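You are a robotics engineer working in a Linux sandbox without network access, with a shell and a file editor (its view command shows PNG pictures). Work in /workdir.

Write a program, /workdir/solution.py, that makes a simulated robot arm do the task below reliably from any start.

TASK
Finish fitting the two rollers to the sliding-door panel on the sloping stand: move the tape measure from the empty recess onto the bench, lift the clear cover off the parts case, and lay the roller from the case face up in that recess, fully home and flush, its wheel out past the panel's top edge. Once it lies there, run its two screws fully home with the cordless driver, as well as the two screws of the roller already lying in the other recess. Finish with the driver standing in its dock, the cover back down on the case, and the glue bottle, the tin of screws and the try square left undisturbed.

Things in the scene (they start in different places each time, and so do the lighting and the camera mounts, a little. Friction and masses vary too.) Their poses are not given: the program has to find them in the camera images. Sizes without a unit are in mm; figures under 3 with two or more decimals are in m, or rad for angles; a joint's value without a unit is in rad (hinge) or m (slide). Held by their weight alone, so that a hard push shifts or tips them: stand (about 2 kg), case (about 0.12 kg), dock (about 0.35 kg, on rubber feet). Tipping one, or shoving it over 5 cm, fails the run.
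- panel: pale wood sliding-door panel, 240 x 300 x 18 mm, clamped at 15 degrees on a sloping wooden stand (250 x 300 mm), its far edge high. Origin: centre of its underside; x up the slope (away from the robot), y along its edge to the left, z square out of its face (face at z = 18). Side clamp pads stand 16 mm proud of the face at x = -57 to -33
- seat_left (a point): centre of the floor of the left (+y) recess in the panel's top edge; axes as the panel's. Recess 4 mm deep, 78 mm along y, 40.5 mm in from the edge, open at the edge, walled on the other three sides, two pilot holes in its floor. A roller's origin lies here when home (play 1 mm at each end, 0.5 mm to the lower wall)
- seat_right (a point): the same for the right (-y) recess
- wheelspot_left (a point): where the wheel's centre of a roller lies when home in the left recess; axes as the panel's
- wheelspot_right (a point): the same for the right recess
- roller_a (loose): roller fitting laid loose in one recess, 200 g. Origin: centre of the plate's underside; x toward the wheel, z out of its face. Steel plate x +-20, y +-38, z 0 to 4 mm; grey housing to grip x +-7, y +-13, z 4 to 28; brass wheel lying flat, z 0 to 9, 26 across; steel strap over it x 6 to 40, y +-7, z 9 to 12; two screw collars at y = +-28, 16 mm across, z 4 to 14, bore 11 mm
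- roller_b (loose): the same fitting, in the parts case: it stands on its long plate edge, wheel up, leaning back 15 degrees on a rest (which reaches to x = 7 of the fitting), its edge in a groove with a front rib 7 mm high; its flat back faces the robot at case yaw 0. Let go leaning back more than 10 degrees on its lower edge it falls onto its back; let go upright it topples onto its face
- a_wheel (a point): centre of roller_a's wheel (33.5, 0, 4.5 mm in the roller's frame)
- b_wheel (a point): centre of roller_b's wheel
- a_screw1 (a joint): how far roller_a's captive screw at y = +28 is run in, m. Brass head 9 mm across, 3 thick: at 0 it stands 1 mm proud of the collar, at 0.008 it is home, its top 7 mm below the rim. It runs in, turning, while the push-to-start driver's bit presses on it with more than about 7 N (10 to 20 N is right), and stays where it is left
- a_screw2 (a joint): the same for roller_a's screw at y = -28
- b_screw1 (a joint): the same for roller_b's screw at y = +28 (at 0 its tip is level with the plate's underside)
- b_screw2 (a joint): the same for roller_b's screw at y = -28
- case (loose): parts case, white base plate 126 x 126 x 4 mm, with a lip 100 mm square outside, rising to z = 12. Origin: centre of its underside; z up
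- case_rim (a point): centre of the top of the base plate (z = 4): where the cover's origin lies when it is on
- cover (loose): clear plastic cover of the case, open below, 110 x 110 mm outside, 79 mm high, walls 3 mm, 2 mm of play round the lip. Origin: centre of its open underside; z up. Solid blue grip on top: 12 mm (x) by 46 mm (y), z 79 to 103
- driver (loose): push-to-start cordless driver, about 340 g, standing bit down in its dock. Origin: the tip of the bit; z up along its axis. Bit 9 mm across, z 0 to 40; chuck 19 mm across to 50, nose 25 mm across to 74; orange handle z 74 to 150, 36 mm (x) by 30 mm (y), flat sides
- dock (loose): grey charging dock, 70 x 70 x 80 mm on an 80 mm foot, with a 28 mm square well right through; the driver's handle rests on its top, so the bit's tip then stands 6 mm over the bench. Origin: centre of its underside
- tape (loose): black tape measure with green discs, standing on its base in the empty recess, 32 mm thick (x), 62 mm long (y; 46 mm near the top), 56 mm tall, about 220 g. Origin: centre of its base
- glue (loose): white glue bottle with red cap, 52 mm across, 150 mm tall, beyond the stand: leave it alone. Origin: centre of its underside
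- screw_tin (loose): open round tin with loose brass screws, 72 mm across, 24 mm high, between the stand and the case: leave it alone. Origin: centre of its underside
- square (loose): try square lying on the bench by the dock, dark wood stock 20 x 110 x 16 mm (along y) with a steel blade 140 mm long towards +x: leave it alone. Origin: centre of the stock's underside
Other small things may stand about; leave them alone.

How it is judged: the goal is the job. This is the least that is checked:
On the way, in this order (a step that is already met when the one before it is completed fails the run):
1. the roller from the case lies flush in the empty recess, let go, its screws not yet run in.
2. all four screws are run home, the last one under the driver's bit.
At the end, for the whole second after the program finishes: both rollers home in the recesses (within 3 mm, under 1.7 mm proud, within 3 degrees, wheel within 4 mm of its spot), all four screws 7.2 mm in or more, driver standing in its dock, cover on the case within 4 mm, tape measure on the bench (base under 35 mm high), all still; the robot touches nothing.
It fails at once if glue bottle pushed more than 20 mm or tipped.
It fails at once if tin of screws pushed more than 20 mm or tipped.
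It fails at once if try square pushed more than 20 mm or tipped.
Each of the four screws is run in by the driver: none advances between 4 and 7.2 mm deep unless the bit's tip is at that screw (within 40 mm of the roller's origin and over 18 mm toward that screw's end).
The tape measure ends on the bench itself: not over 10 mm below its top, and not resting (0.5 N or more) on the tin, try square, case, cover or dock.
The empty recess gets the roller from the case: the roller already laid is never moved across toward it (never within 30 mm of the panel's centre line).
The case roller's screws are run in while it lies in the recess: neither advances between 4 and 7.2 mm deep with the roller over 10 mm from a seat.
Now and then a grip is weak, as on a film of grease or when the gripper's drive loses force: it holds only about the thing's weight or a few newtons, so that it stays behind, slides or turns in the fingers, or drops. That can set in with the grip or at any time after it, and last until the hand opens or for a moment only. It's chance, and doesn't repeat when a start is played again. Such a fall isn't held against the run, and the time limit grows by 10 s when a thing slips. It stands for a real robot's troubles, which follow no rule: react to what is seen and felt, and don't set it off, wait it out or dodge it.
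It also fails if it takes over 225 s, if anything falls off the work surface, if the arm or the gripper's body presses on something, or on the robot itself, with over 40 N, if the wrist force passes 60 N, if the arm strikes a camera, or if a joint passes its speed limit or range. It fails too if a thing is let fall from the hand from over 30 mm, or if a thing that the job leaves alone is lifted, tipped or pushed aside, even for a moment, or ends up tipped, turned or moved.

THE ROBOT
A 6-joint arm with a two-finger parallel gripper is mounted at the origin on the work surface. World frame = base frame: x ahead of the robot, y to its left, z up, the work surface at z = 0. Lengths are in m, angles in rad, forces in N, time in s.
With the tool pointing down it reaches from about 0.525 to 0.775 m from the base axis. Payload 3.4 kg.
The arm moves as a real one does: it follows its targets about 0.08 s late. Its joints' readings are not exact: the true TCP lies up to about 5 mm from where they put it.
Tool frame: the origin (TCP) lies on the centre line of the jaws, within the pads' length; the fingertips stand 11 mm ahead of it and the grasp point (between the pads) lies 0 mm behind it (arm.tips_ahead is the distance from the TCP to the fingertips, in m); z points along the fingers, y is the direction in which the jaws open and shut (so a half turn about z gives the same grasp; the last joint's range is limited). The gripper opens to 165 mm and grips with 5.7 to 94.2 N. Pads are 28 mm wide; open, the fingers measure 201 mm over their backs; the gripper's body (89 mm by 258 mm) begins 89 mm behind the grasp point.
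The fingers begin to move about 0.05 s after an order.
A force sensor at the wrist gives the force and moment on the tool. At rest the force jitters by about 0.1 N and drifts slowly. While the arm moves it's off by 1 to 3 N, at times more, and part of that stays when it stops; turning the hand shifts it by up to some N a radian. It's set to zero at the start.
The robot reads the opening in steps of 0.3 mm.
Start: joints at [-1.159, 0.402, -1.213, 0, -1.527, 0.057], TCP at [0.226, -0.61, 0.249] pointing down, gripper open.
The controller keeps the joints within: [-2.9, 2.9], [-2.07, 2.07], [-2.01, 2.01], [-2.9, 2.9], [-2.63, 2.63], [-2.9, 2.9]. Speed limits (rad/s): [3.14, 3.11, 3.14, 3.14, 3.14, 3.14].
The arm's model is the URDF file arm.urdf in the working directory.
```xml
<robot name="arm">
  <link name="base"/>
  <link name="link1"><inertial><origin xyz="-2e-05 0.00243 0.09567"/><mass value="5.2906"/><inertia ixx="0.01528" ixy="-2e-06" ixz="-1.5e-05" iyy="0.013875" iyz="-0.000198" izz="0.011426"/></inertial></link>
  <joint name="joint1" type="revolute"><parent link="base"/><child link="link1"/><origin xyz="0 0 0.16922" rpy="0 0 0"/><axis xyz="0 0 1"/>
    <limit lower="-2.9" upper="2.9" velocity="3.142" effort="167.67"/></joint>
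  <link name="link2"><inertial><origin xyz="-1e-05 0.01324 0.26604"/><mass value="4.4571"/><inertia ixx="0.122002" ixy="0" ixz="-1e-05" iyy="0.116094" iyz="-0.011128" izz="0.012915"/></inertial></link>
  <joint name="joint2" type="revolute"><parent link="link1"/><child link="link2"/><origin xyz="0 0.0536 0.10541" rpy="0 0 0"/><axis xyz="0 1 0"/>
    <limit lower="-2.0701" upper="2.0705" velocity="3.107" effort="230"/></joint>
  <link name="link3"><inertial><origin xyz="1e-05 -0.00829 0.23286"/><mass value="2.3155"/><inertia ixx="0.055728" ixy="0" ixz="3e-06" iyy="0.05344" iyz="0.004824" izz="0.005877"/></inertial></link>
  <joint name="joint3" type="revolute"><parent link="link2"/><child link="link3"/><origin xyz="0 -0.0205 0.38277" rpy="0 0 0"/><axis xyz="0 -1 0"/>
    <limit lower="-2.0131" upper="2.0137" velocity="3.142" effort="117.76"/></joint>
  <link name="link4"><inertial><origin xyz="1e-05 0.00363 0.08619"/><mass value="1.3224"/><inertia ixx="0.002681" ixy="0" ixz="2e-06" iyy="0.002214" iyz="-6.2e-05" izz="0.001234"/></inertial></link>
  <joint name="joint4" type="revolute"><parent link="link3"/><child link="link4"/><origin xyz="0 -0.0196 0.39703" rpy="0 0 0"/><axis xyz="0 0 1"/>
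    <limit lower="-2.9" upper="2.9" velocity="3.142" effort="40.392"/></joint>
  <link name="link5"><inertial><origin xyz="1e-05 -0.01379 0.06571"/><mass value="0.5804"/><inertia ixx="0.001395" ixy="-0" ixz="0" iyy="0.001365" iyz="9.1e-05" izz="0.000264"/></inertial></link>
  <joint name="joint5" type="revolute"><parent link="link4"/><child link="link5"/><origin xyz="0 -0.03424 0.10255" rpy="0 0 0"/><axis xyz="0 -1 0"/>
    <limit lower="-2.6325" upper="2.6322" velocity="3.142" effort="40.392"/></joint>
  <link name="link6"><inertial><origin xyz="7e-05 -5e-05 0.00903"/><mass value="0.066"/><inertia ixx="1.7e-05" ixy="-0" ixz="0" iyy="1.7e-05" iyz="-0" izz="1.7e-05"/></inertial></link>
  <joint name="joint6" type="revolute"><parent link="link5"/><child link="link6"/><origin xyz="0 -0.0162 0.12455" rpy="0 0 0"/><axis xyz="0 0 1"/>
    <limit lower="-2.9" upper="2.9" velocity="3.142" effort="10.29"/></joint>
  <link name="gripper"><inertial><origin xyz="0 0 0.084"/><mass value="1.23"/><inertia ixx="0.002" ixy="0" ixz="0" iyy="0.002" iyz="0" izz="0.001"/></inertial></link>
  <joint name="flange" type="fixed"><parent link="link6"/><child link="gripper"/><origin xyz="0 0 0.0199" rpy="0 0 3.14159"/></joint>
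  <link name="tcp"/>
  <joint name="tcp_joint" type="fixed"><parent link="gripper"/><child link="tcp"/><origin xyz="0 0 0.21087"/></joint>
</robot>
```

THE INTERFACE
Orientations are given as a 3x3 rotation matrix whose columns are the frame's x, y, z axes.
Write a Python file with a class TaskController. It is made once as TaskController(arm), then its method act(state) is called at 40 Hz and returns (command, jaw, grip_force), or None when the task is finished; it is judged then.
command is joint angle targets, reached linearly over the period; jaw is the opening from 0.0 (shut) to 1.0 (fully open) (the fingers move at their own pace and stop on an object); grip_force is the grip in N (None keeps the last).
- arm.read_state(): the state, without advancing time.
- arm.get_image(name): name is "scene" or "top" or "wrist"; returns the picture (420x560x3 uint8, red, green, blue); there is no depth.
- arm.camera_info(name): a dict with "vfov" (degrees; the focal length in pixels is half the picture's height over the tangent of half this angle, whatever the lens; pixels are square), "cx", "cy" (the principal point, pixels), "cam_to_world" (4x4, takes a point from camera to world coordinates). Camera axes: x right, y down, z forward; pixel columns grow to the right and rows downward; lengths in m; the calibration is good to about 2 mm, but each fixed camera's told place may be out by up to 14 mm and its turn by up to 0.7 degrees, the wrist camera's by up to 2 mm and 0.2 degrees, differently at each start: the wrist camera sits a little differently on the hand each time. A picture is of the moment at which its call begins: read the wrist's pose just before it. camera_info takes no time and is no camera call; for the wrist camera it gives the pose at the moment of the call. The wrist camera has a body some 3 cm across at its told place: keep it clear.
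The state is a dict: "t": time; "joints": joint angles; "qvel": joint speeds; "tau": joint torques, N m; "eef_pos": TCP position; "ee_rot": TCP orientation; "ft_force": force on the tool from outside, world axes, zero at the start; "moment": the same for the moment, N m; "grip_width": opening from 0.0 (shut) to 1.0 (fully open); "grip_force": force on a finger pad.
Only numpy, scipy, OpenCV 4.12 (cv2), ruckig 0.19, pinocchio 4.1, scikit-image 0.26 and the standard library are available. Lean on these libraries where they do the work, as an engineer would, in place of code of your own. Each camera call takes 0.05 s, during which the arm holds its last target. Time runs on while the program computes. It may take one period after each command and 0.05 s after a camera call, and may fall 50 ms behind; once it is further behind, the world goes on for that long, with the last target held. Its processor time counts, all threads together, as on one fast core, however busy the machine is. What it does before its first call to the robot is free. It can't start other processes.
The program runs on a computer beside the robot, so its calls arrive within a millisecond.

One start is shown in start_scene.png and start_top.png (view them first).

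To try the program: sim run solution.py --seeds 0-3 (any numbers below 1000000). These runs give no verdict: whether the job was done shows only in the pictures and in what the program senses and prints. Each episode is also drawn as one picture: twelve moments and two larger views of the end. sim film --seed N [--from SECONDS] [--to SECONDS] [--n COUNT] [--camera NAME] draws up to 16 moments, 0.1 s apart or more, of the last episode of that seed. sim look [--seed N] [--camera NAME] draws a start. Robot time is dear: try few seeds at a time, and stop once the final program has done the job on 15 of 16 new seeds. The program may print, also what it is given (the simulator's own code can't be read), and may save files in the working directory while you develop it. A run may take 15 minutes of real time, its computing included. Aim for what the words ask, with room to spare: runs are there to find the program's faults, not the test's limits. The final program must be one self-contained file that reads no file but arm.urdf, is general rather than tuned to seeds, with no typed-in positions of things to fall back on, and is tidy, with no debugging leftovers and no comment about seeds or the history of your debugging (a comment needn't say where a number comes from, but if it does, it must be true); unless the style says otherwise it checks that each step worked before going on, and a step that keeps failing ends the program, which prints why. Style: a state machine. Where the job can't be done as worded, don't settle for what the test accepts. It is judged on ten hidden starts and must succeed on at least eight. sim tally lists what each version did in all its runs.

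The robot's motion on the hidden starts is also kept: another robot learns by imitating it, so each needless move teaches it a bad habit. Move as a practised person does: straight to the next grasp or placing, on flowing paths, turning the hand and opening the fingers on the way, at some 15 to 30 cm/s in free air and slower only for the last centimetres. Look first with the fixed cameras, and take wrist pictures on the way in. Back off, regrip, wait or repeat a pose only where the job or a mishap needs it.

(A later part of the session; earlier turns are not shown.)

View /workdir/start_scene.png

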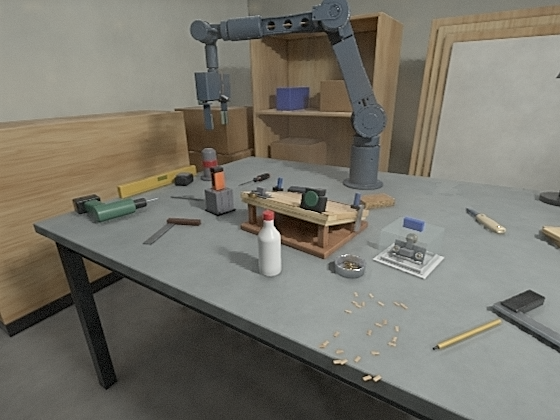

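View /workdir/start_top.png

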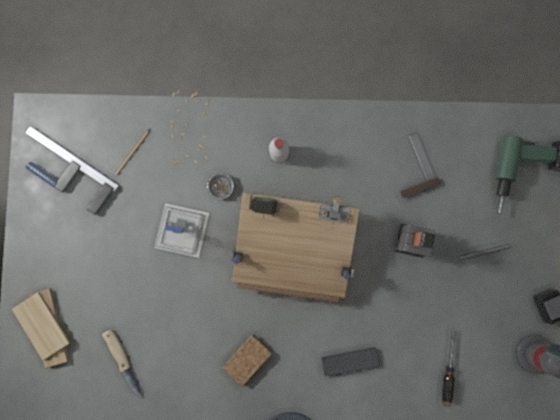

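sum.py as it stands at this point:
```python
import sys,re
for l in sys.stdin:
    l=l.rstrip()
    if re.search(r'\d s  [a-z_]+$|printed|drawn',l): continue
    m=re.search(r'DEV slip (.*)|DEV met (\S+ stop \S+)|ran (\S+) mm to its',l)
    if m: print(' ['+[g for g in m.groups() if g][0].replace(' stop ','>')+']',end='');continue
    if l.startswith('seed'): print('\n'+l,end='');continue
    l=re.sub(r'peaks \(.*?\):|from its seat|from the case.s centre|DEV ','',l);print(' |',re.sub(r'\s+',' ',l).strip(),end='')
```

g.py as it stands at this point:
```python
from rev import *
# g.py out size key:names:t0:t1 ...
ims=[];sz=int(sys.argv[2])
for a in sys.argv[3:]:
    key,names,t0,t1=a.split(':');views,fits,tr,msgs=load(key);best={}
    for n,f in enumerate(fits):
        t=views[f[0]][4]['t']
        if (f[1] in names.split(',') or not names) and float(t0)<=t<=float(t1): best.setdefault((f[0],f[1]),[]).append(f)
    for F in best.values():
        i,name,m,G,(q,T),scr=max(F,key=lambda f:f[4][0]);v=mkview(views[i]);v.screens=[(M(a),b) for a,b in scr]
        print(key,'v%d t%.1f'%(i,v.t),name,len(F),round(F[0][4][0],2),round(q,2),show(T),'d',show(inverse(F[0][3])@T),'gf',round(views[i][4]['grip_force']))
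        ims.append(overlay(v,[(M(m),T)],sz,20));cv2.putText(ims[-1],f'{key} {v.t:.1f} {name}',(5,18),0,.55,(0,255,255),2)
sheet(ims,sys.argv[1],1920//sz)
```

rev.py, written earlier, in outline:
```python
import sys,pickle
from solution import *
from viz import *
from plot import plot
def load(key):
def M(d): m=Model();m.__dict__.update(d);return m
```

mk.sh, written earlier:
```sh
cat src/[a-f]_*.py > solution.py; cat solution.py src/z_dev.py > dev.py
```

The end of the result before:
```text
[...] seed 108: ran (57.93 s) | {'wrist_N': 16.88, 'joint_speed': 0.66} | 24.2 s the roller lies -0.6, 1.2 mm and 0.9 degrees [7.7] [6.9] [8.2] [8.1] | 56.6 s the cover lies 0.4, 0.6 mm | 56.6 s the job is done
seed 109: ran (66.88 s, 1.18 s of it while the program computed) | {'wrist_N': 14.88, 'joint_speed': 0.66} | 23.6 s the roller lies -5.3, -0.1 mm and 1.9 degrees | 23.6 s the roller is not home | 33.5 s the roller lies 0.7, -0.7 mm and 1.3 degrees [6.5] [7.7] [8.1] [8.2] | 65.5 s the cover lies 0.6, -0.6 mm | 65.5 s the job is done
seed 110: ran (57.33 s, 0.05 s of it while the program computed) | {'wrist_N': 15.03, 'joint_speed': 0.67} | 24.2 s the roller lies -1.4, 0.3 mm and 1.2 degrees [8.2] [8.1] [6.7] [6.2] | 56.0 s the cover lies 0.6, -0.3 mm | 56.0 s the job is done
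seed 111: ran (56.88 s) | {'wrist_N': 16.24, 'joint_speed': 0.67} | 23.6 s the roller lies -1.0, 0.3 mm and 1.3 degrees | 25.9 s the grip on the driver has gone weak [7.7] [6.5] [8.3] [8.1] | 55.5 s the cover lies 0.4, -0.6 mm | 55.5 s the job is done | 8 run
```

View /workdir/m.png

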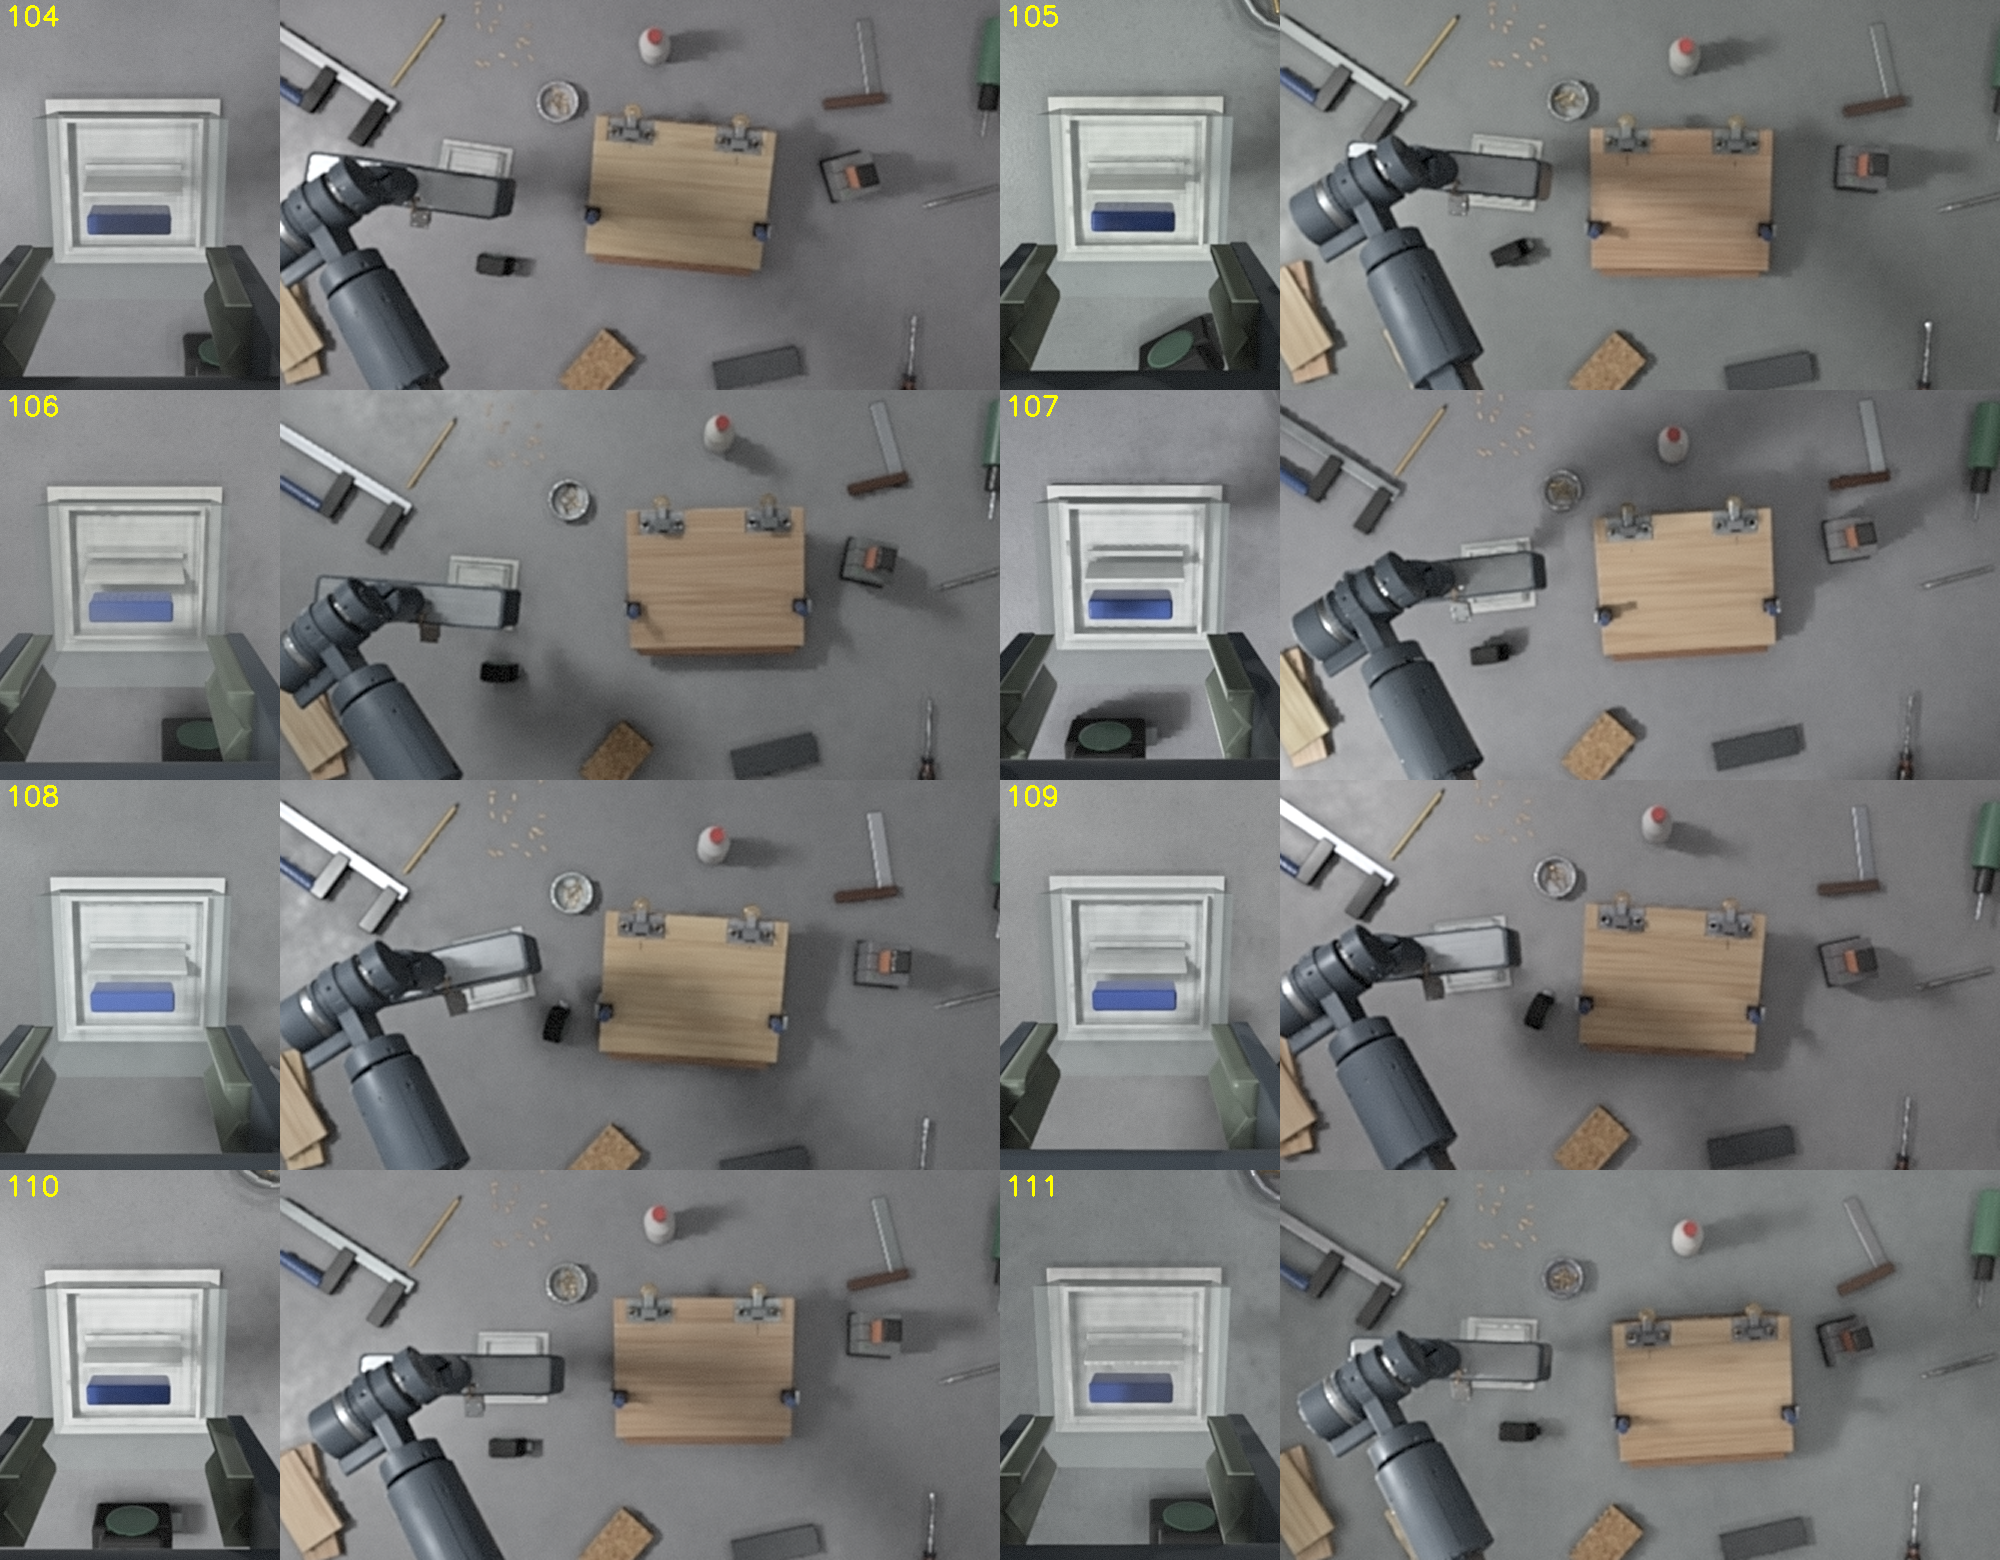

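```bash
cd /workdir; awk '/^seed 107: /,/^seed 108: /' f2.txt | sed -n 12,40p; sim film --seed 107 --from 26 --to 71 --n 16 --camera wrist; sim film --seed 109 --from 19 --to 34 --n 16 --camera wrist
```

```text
      24.0 s    the roller lies -1.4, -0.2 mm and 1.0 degrees from its seat
      24.0 s  take_driver
      27.1 s  drive_screw
      33.1 s    the driver slides in the fingers
      33.1 s  dock_driver
      35.5 s    the driver has slipped -6.9 mm and 1.1 degrees
      37.2 s  take_driver
      39.5 s  drive_screw
      46.6 s    screw 1 ran 12.3 mm to its stop
      46.6 s  drive_screw
      47.5 s    the driver has slipped -6.6 mm and 0.6 degrees
      47.5 s    the driver is not firm in the fingers
      47.5 s  dock_driver
      49.5 s    the driver has slipped -7.6 mm and 0.4 degrees
      51.3 s  take_driver
      53.6 s  drive_screw
      59.5 s    screw 2 ran 8.3 mm to its stop
      59.5 s  drive_screw
      63.5 s    screw 3 ran 6.9 mm to its stop
      63.5 s  drive_screw
      67.1 s    screw 4 ran 7.8 mm to its stop
      67.1 s  dock_driver
      70.5 s  fetch_cover
      75.6 s  close_case
      79.1 s    the cover lies 0.6, -0.1 mm from the case's centre
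      79.1 s  the job is done
seed 108: ran (57.93 s)
picture: /workdir/pics/part_0_107.png
picture: /workdir/pics/part_1_109.png
```

View /workdir/pics/part_0_107.png

View /workdir/pics/part_1_109.png

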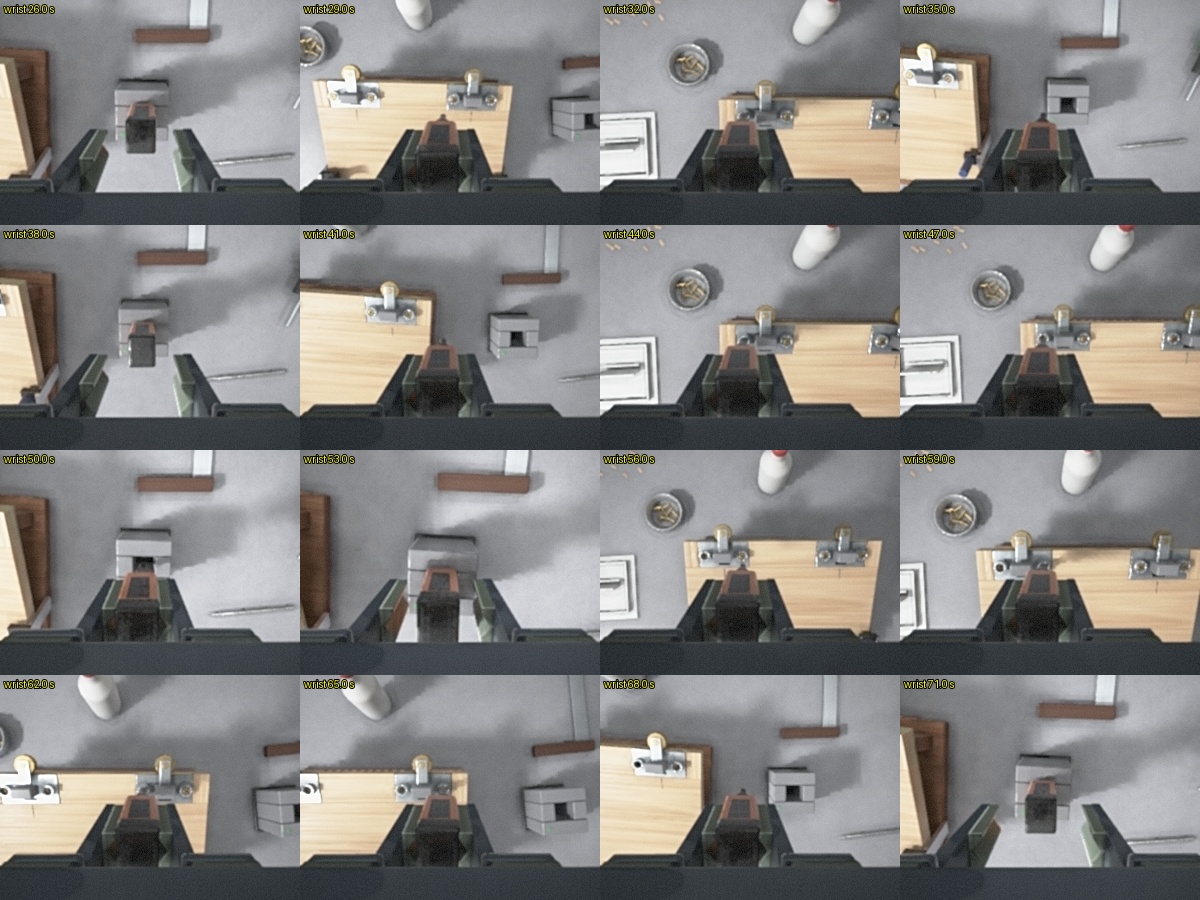

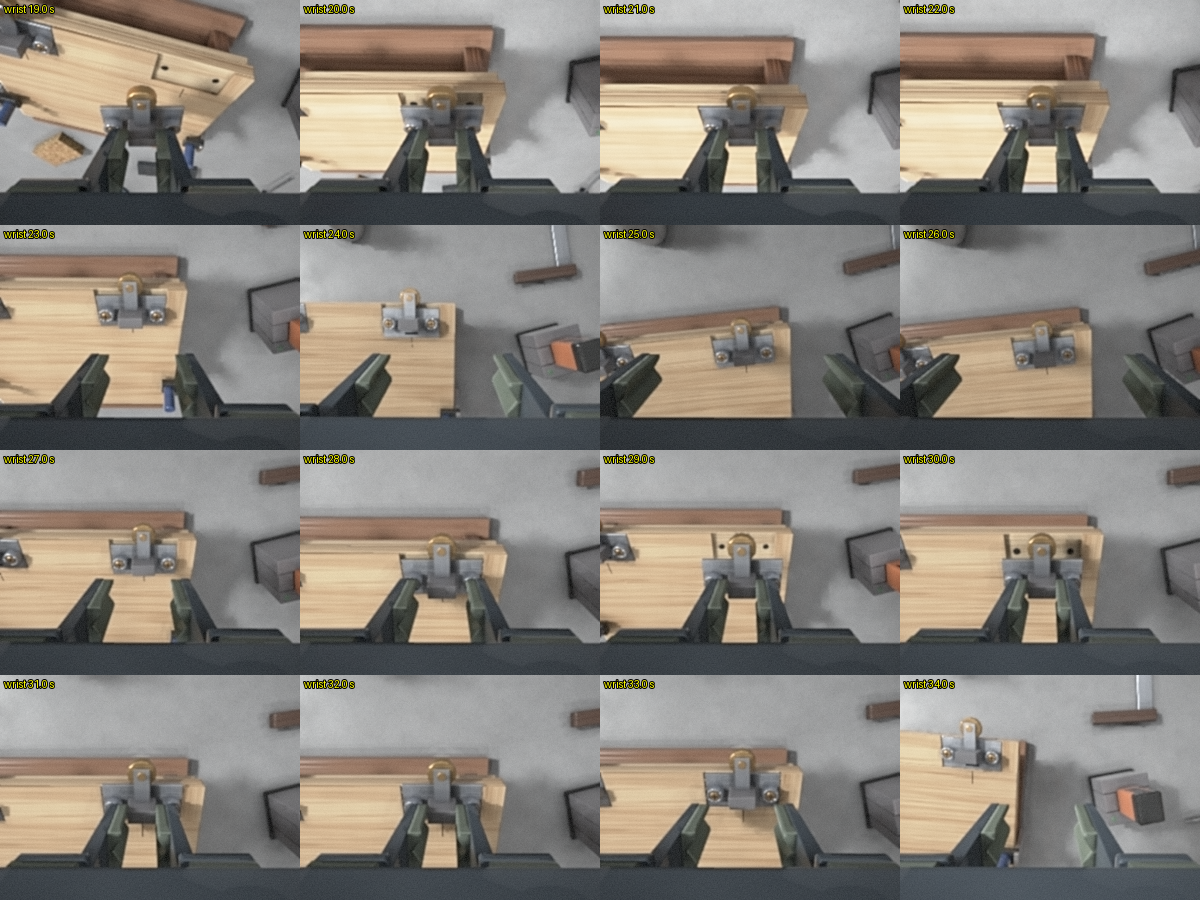

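```bash
cd /workdir; cat >> src/z_dev.py <<'E'

_touch=Robot.touch
def _t(s,*a,**k):
    o=yield from _touch(s,*a,**k); print(' DEV touch',o if o is None else round(o,1)); return o
Robot.touch=_t
_press=_Base.press_screw
def _p(s,h):
    o=yield from _press(s,h); print(' DEV met %s stop %s'%tuple(x if x is None else round(x,1) for x in o)); return o
_Base.press_screw=_p
E
sh mk.sh; python3 sum.py < o1.txt | grep -o -E "^seed [0-9]+|floor[^|]*|roller lies[^|]*|dock [^|]*|slipped[^|]*" | cut -c1-45| tr '\n' ' ' | sed 's/seed/\nseed/g'; sim run dev.py --seeds 103,107,109 > o3.txt; python3 sum.py < o3.txt; python3 g.py m.png 500 $(grep key o3.txt | awk '{print $2":ROLLER,RECESS:18:25"}')
```

View /workdir/m.png

```text

seed 11 floor -0.7 wall -0.10003667059284661  roller lies 0.2, -0.2 mm and 0.5 degrees [0.4 dock -0.14011770641496335  
seed 12 floor -0.1 wall 0.07410603664894085  roller lies -0.4, 0.6 mm and 0.3 degrees [0.8 dock -0.005166072707438185  
seed 13 floor 0.3 wall 1.4095147896133644  roller lies -0.7, -0.2 mm and 0.2 degrees [0. dock -0.15750530426179854  
seed 14 
seed 15 floor -1.3 wall -0.7188891457510399  roller lies -2.5, -1.0 mm and 1.2 degrees [0. dock -0.1033666777582598  
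seed 16 floor -0.7 wall -0.043830944962684686  roller lies -0.4, -0.3 mm and 1.3 degrees [0. dock 0.08769108116291058  
seed 17 floor -1.0 wall -0.8543693596727382  roller lies -2.0, -0.6 mm and 1.5 degrees [0. dock -0.025489944762591144  
seed 18 floor 0.0 wall 1.3179410390086814  roller lies -0.4, -0.3 mm and 0.2 degrees [0. dock 0.07245670507952107  
seed 19 floor -0.1 wall 0.3192278398050049  roller lies -0.6, -0.9 mm and 1.2 degrees [0. dock -0.04911396716876515  
seed 20 floor -2.0 wall None  roller lies -0.8, 0.4 mm and 0.9 degrees [1.3 dock 2.5348011365821517  
seed 21 floor 0.0 wall 0.8018652561002444  roller lies -1.6, 0.2 mm and 1.3 degrees [0.4 slipped -7.3 mm and 1.3 degrees [-7.3 1.3]  dock 4.823632507945444 [0.3 -0.1] [8.8>9.1] [ dock 0.030029017623001142  
seed 22 floor -1.1 wall -0.9471153180982035  roller lies -0.9, 1.0 mm and 0.4 degrees [-0. dock -0.22831112914994955  
seed 103: ran (56.43 s) | {'wrist_N': 18.45, 'joint_speed': 0.68} | key 526746 | touch 0.1 | touch 0.3 | touch -1.3 | touch -1.9 | 23.6 s the roller lies -2.5, -1.4 mm and 1.0 degrees [1.3>9.5] [8.2] [1.1>9.3] [8.1] [2.1>9.2] [7.1] [2.8>9.0] [6.2] | touch -0.2 | touch 0.4 | 55.1 s the cover lies -0.2, -0.2 mm | 55.1 s the job is done
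seed 107: ran (57.35 s, 0.05 s of it while the program computed) | {'wrist_N': 15.73, 'joint_speed': 0.66} | key 509339 | touch -0.7 | touch 0.3 | touch -2.1 | touch -2.4 | 24.0 s the roller lies -1.2, -0.6 mm and 1.0 degrees [1.7>9.8] [8.2] [1.7>9.8] [8.1] [3.0>9.8] [6.8] [1.9>9.8] [7.8] | touch -0.2 | touch 0.5 | 56.0 s the cover lies 0.4, -0.0 mm | 56.0 s the job is done
seed 109: ran (57.23 s) | {'wrist_N': 13.05, 'joint_speed': 0.66} | key 523481 | touch -0.3 | touch 0.3 | touch -1.8 | touch -1.8 | 23.9 s the roller lies -0.1, 0.3 mm and 0.5 degrees [4.9>11.4] [6.5] [3.4>11.0] [7.7] [2.3>10.4] [8.1] [1.9>10.0] [8.1] | touch -0.1 | touch 0.4 | 55.9 s the cover lies 0.6, -0.7 mm | 55.9 s the job is done | 3 run526746 v5 t19.4 ROLLER 1 0.64 0.64 [584.7  49.1 129.8] [  0.3 -14.8   3.8] d [-1.4 -0.3 -0.1] [-0.1  0.1 -0. ] gf 90
526746 v5 t19.4 RECESS 1 0.83 0.83 [590.7  47.7 110.8] [  0.4 -14.8   4. ] d [ 3.1 -0.2  1.5] [0.2 0.  0.1] gf 90
526746 v6 t23.6 ROLLER 1 0.79 0.79 [587.4  47.7 108.5] [ -0.6 -13.8   4.4] d [-0.4 -0.  -0. ] [-0.7  1.  -0.2] gf 0
509339 v5 t19.9 ROLLER 1 0.67 0.67 [603.1  63.7 129.6] [ -0.3 -14.1   2.6] d [-1.3  0.   0.3] [-0.4  0.8 -0.1] gf 90
509339 v5 t19.9 RECESS 1 0.75 0.75 [609.2  62.4 110.2] [  0.1 -14.9   2.7] d [2.4 0.2 1.9] [0. 0. 0.] gf 90
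509339 v6 t24.0 ROLLER 1 0.77 0.77 [606.3  62.9 106.5] [ -0.5 -13.9   2.9] d [-0.5  0.1 -1. ] [-0.5  1.  -0.1] gf 0
523481 v5 t19.8 ROLLER 1 0.69 0.69 [ 599.7 -102.9  130.7] [ -0.  -14.3  -2.5] d [-0.4 -0.5  0.9] [-0.3  0.5 -0.1] gf 90
523481 v5 t19.8 RECESS 1 0.66 0.66 [ 606.2 -102.6  110.4] [  0.2 -14.8  -2.4] d [ 2.8 -0.1  1.5] [-0. -0. -0.] gf 90
523481 v6 t23.9 ROLLER 1 0.78 0.78 [ 604.  -101.4  106.1] [ -0.2 -14.2  -2.8] d [-0.8  0.3 -1.9] [-0.5  0.5 -0. ] gf 0
```

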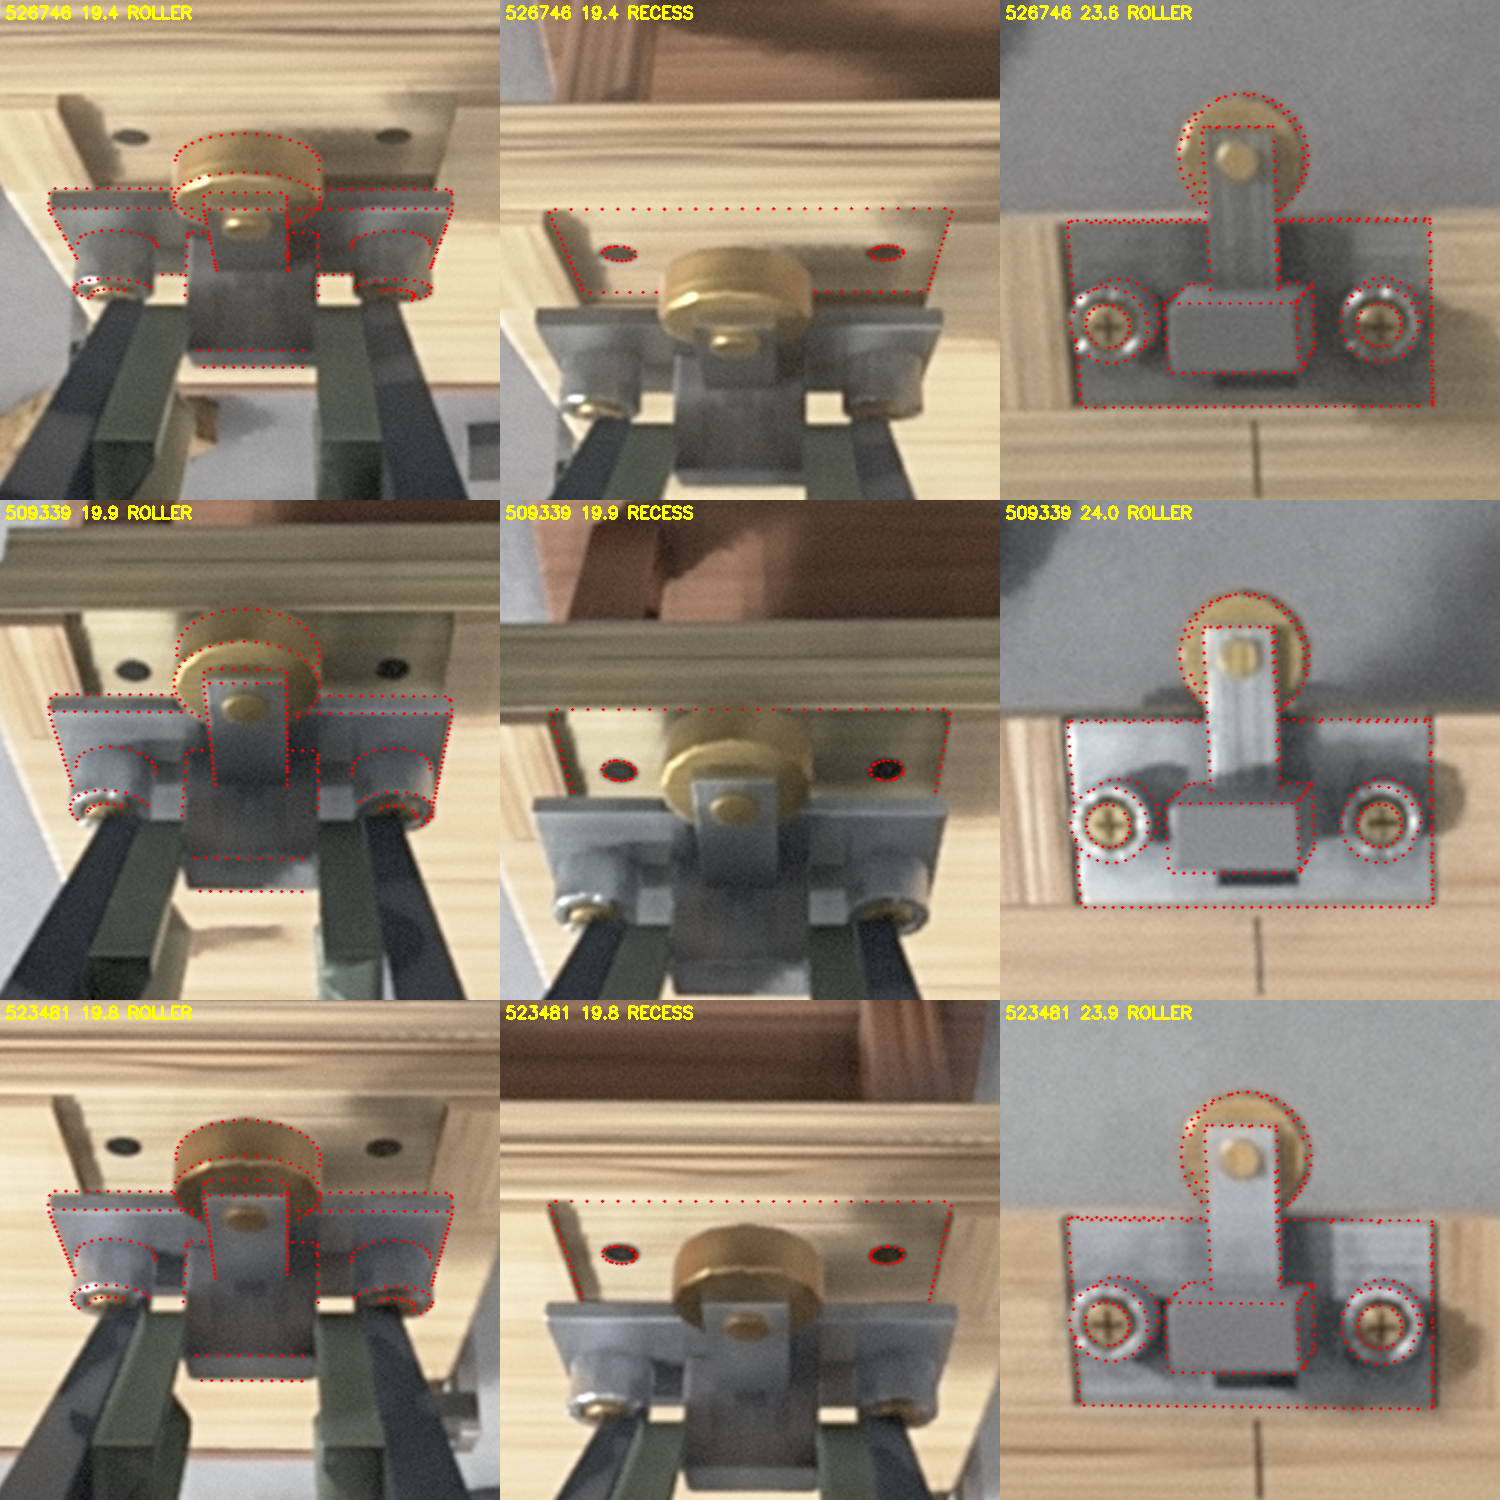

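```bash
cd /workdir; cat > t7.py <<'E'
from rev import *
import re
for f in ('o1.txt','o2.txt','o3.txt'):
  for blk in re.split(r'^seed (?=\d+: )',open(f).read(),flags=re.M)[1:]:
    k=re.search(r'key (\d+)',blk)[1]; m=re.search(r'floor (\S+) wall (\S{1,4})',blk); t=re.findall(r'touch (\S+)',blk)
    if not m and not t: continue
    fl,wall=m.groups() if m else t[2:4]
    views,fits,tr,msgs=load(k)
    n=[i for i,x in enumerate(fits) if x[1]=='RECESS'][0]; R=fits[n][4][1]; P=fits[n+1][3]
    side=np.sign(seen_from(P,R)[1]); S=P@offset(-20,side*90,-4)
    d=seen_from(S,R); h=seen_from(fits[n-1][3],fits[n-1][4][1])
    print(blk[:3],k,'floor',fl,'wall',wall,'recess',d.round(1),'held',h.round(1),'floor vs prior %.1f, and nominal hold %.1f'%(float(fl)+d[2],float(fl)+d[2]-h[2]),'panel refit',seen_from(P,fits[n+1][4][1]).round(1),round(fits[n+1][4][0],2),'roller',seen_from(S,fits[n+2][4][1]).round(1))
E
python3 t7.py; sim film --seed 109 --from 19 --to 34 --n 16 --camera wrist; python3 - <<'E'
import cv2,glob,numpy as np
a,b=[cv2.imread(f) for f in sorted(glob.glob('/workdir/pics/part_*_109.png'))]
c=lambda a:np.hstack([a[70:160,300*i+90:300*i+210] for i in (1,2,3)])
cv2.imwrite('/workdir/m.png',cv2.resize(np.vstack([c(a),c(b)]),None,fx=5,fy=5,interpolation=cv2.INTER_CUBIC))
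E
```

View /workdir/m.png

```text
11: 511223 floor -0.7 wall -0.1 recess [ 2.5 -0.4  0.9] held [-1.  -0.4  0.3] floor vs prior 0.2, and nominal hold -0.1 panel refit [-0.2 -0.7  0. ] 0.77 roller [-0.  -0.9 -1. ]
12: 523997 floor -0.1 wall 0.07 recess [ 1.7 -0.   2.5] held [-1.1 -0.4  0.8] floor vs prior 2.4, and nominal hold 1.6 panel refit [ 0.2 -0.2  0. ] 0.76 roller [-0.3  0.3 -0.5]
13: 542795 floor 0.3 wall 1.40 recess [-1.1 -0.5  2.3] held [-0.4 -0.4  0.6] floor vs prior 2.6, and nominal hold 2.1 panel refit [ 0.1  0.3 -0. ] 0.7 roller [-1.9  0.4  0.2]
15: 520433 floor -1.3 wall -0.7 recess [ 1.1 -1.5  1.2] held [-0.3 -0.4  0.5] floor vs prior -0.1, and nominal hold -0.5 panel refit [ 0.7 -1.1 -0. ] 0.7 roller [-1.7 -2.1  0.8]
16: 513666 floor -0.7 wall -0.0 recess [ 1.7 -1.   1.2] held [-0.3 -0.2  0.5] floor vs prior 0.5, and nominal hold 0.0 panel refit [-0.  -0.4  0. ] 0.86 roller [-0.5 -0.7 -2. ]
17: 542035 floor -1.0 wall -0.8 recess [ 1.1 -0.9  2.2] held [-0.3 -0.3 -0.5] floor vs prior 1.2, and nominal hold 1.6 panel refit [-0.  -0.3  0. ] 0.77 roller [-2.  -0.9  0.7]
18: 531494 floor 0.0 wall 1.31 recess [-0.9 -1.1  2.3] held [-1.1 -0.3  0.5] floor vs prior 2.3, and nominal hold 1.7 panel refit [ 0.1  0.2 -0. ] 0.76 roller [-1.4  0.1 -0. ]
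19: 546179 floor -0.1 wall 0.31 recess [-0.7 -0.8  1.1] held [-1.1  0.   0.4] floor vs prior 1.0, and nominal hold 0.6 panel refit [-0.1 -1.   0. ] 0.87 roller [-0.8 -1.4  0.1]
20: 541206 floor -2.0 wall None recess [ 5.  -0.7  2.9] held [-0.8 -0.2 -0.4] floor vs prior 0.9, and nominal hold 1.3 panel refit [ 0.9  0.  -0. ] 0.82 roller [-0.6  0.6 -0. ]
21: 540220 floor 0.0 wall 0.80 recess [ 0.6 -0.4  1. ] held [-0.  -0.2 -0.2] floor vs prior 1.0, and nominal hold 1.2 panel refit [ 1.2  0.3 -0. ] 0.85 roller [-1.2  0.7 -1.5]
22: 507771 floor -1.1 wall -0.9 recess [ 2.3 -1.   1.5] held [-3.   0.   0.6] floor vs prior 0.4, and nominal hold -0.2 panel refit [ 1.2 -0.  -0. ] 0.93 roller [-0.3  1.2 -2.3]
14: 538605 floor -0.5 wall 0.42 recess [ 2.2 -1.5  1.2] held [ 0.2 -0.2  0.6] floor vs prior 0.7, and nominal hold 0.0 panel refit [ 1.3  0.2 -0. ] 0.82 roller [ 1.3 -0.7  0.9]
19: 546179 floor -0.2 wall 0.53 recess [-0.7 -0.8  1.1] held [-1.1  0.   0.4] floor vs prior 0.9, and nominal hold 0.5 panel refit [-0.1 -1.   0. ] 0.87 roller [-0.8 -1.4  0.1]
23: 530211 floor -2.6 wall None recess [5.2 0.1 2.5] held [-0.6 -0.2 -0.5] floor vs prior -0.1, and nominal hold 0.4 panel refit [ 1.   0.1 -0. ] 0.83 roller [-0.6  0.8 -1.3]
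24: 526874 floor 0.1 wall 0.76 recess [-1.3 -0.7  1.7] held [-3.8  0.8  0.6] floor vs prior 1.8, and nominal hold 1.2 panel refit [-0.1  0.1 -0. ] 0.79 roller [-1.9 -0.1 -1.2]
103 526746 floor -1.3 wall -1.9 recess [ 1.5 -1.7  1.9] held [-1.4 -0.3 -0.1] floor vs prior 0.6, and nominal hold 0.7 panel refit [1.4 0.3 0. ] 0.91 roller [-2.2 -1.4  0.5]
107 509339 floor -2.1 wall -2.4 recess [ 1.8 -1.4  2.1] held [-1.3  0.   0.3] floor vs prior -0.0, and nominal hold -0.3 panel refit [-0.2 -0.1 -0. ] 0.79 roller [-1.9 -0.8 -0.8]
109 523481 floor -1.8 wall -1.8 recess [ 2.8 -0.1  1.5] held [-0.4 -0.5  0.9] floor vs prior -0.3, and nominal hold -1.1 panel refit [ 0.3  0.5 -0. ] 0.72 roller [-0.5  1.  -2.1]
picture: /workdir/pics/part_2_109.png
```

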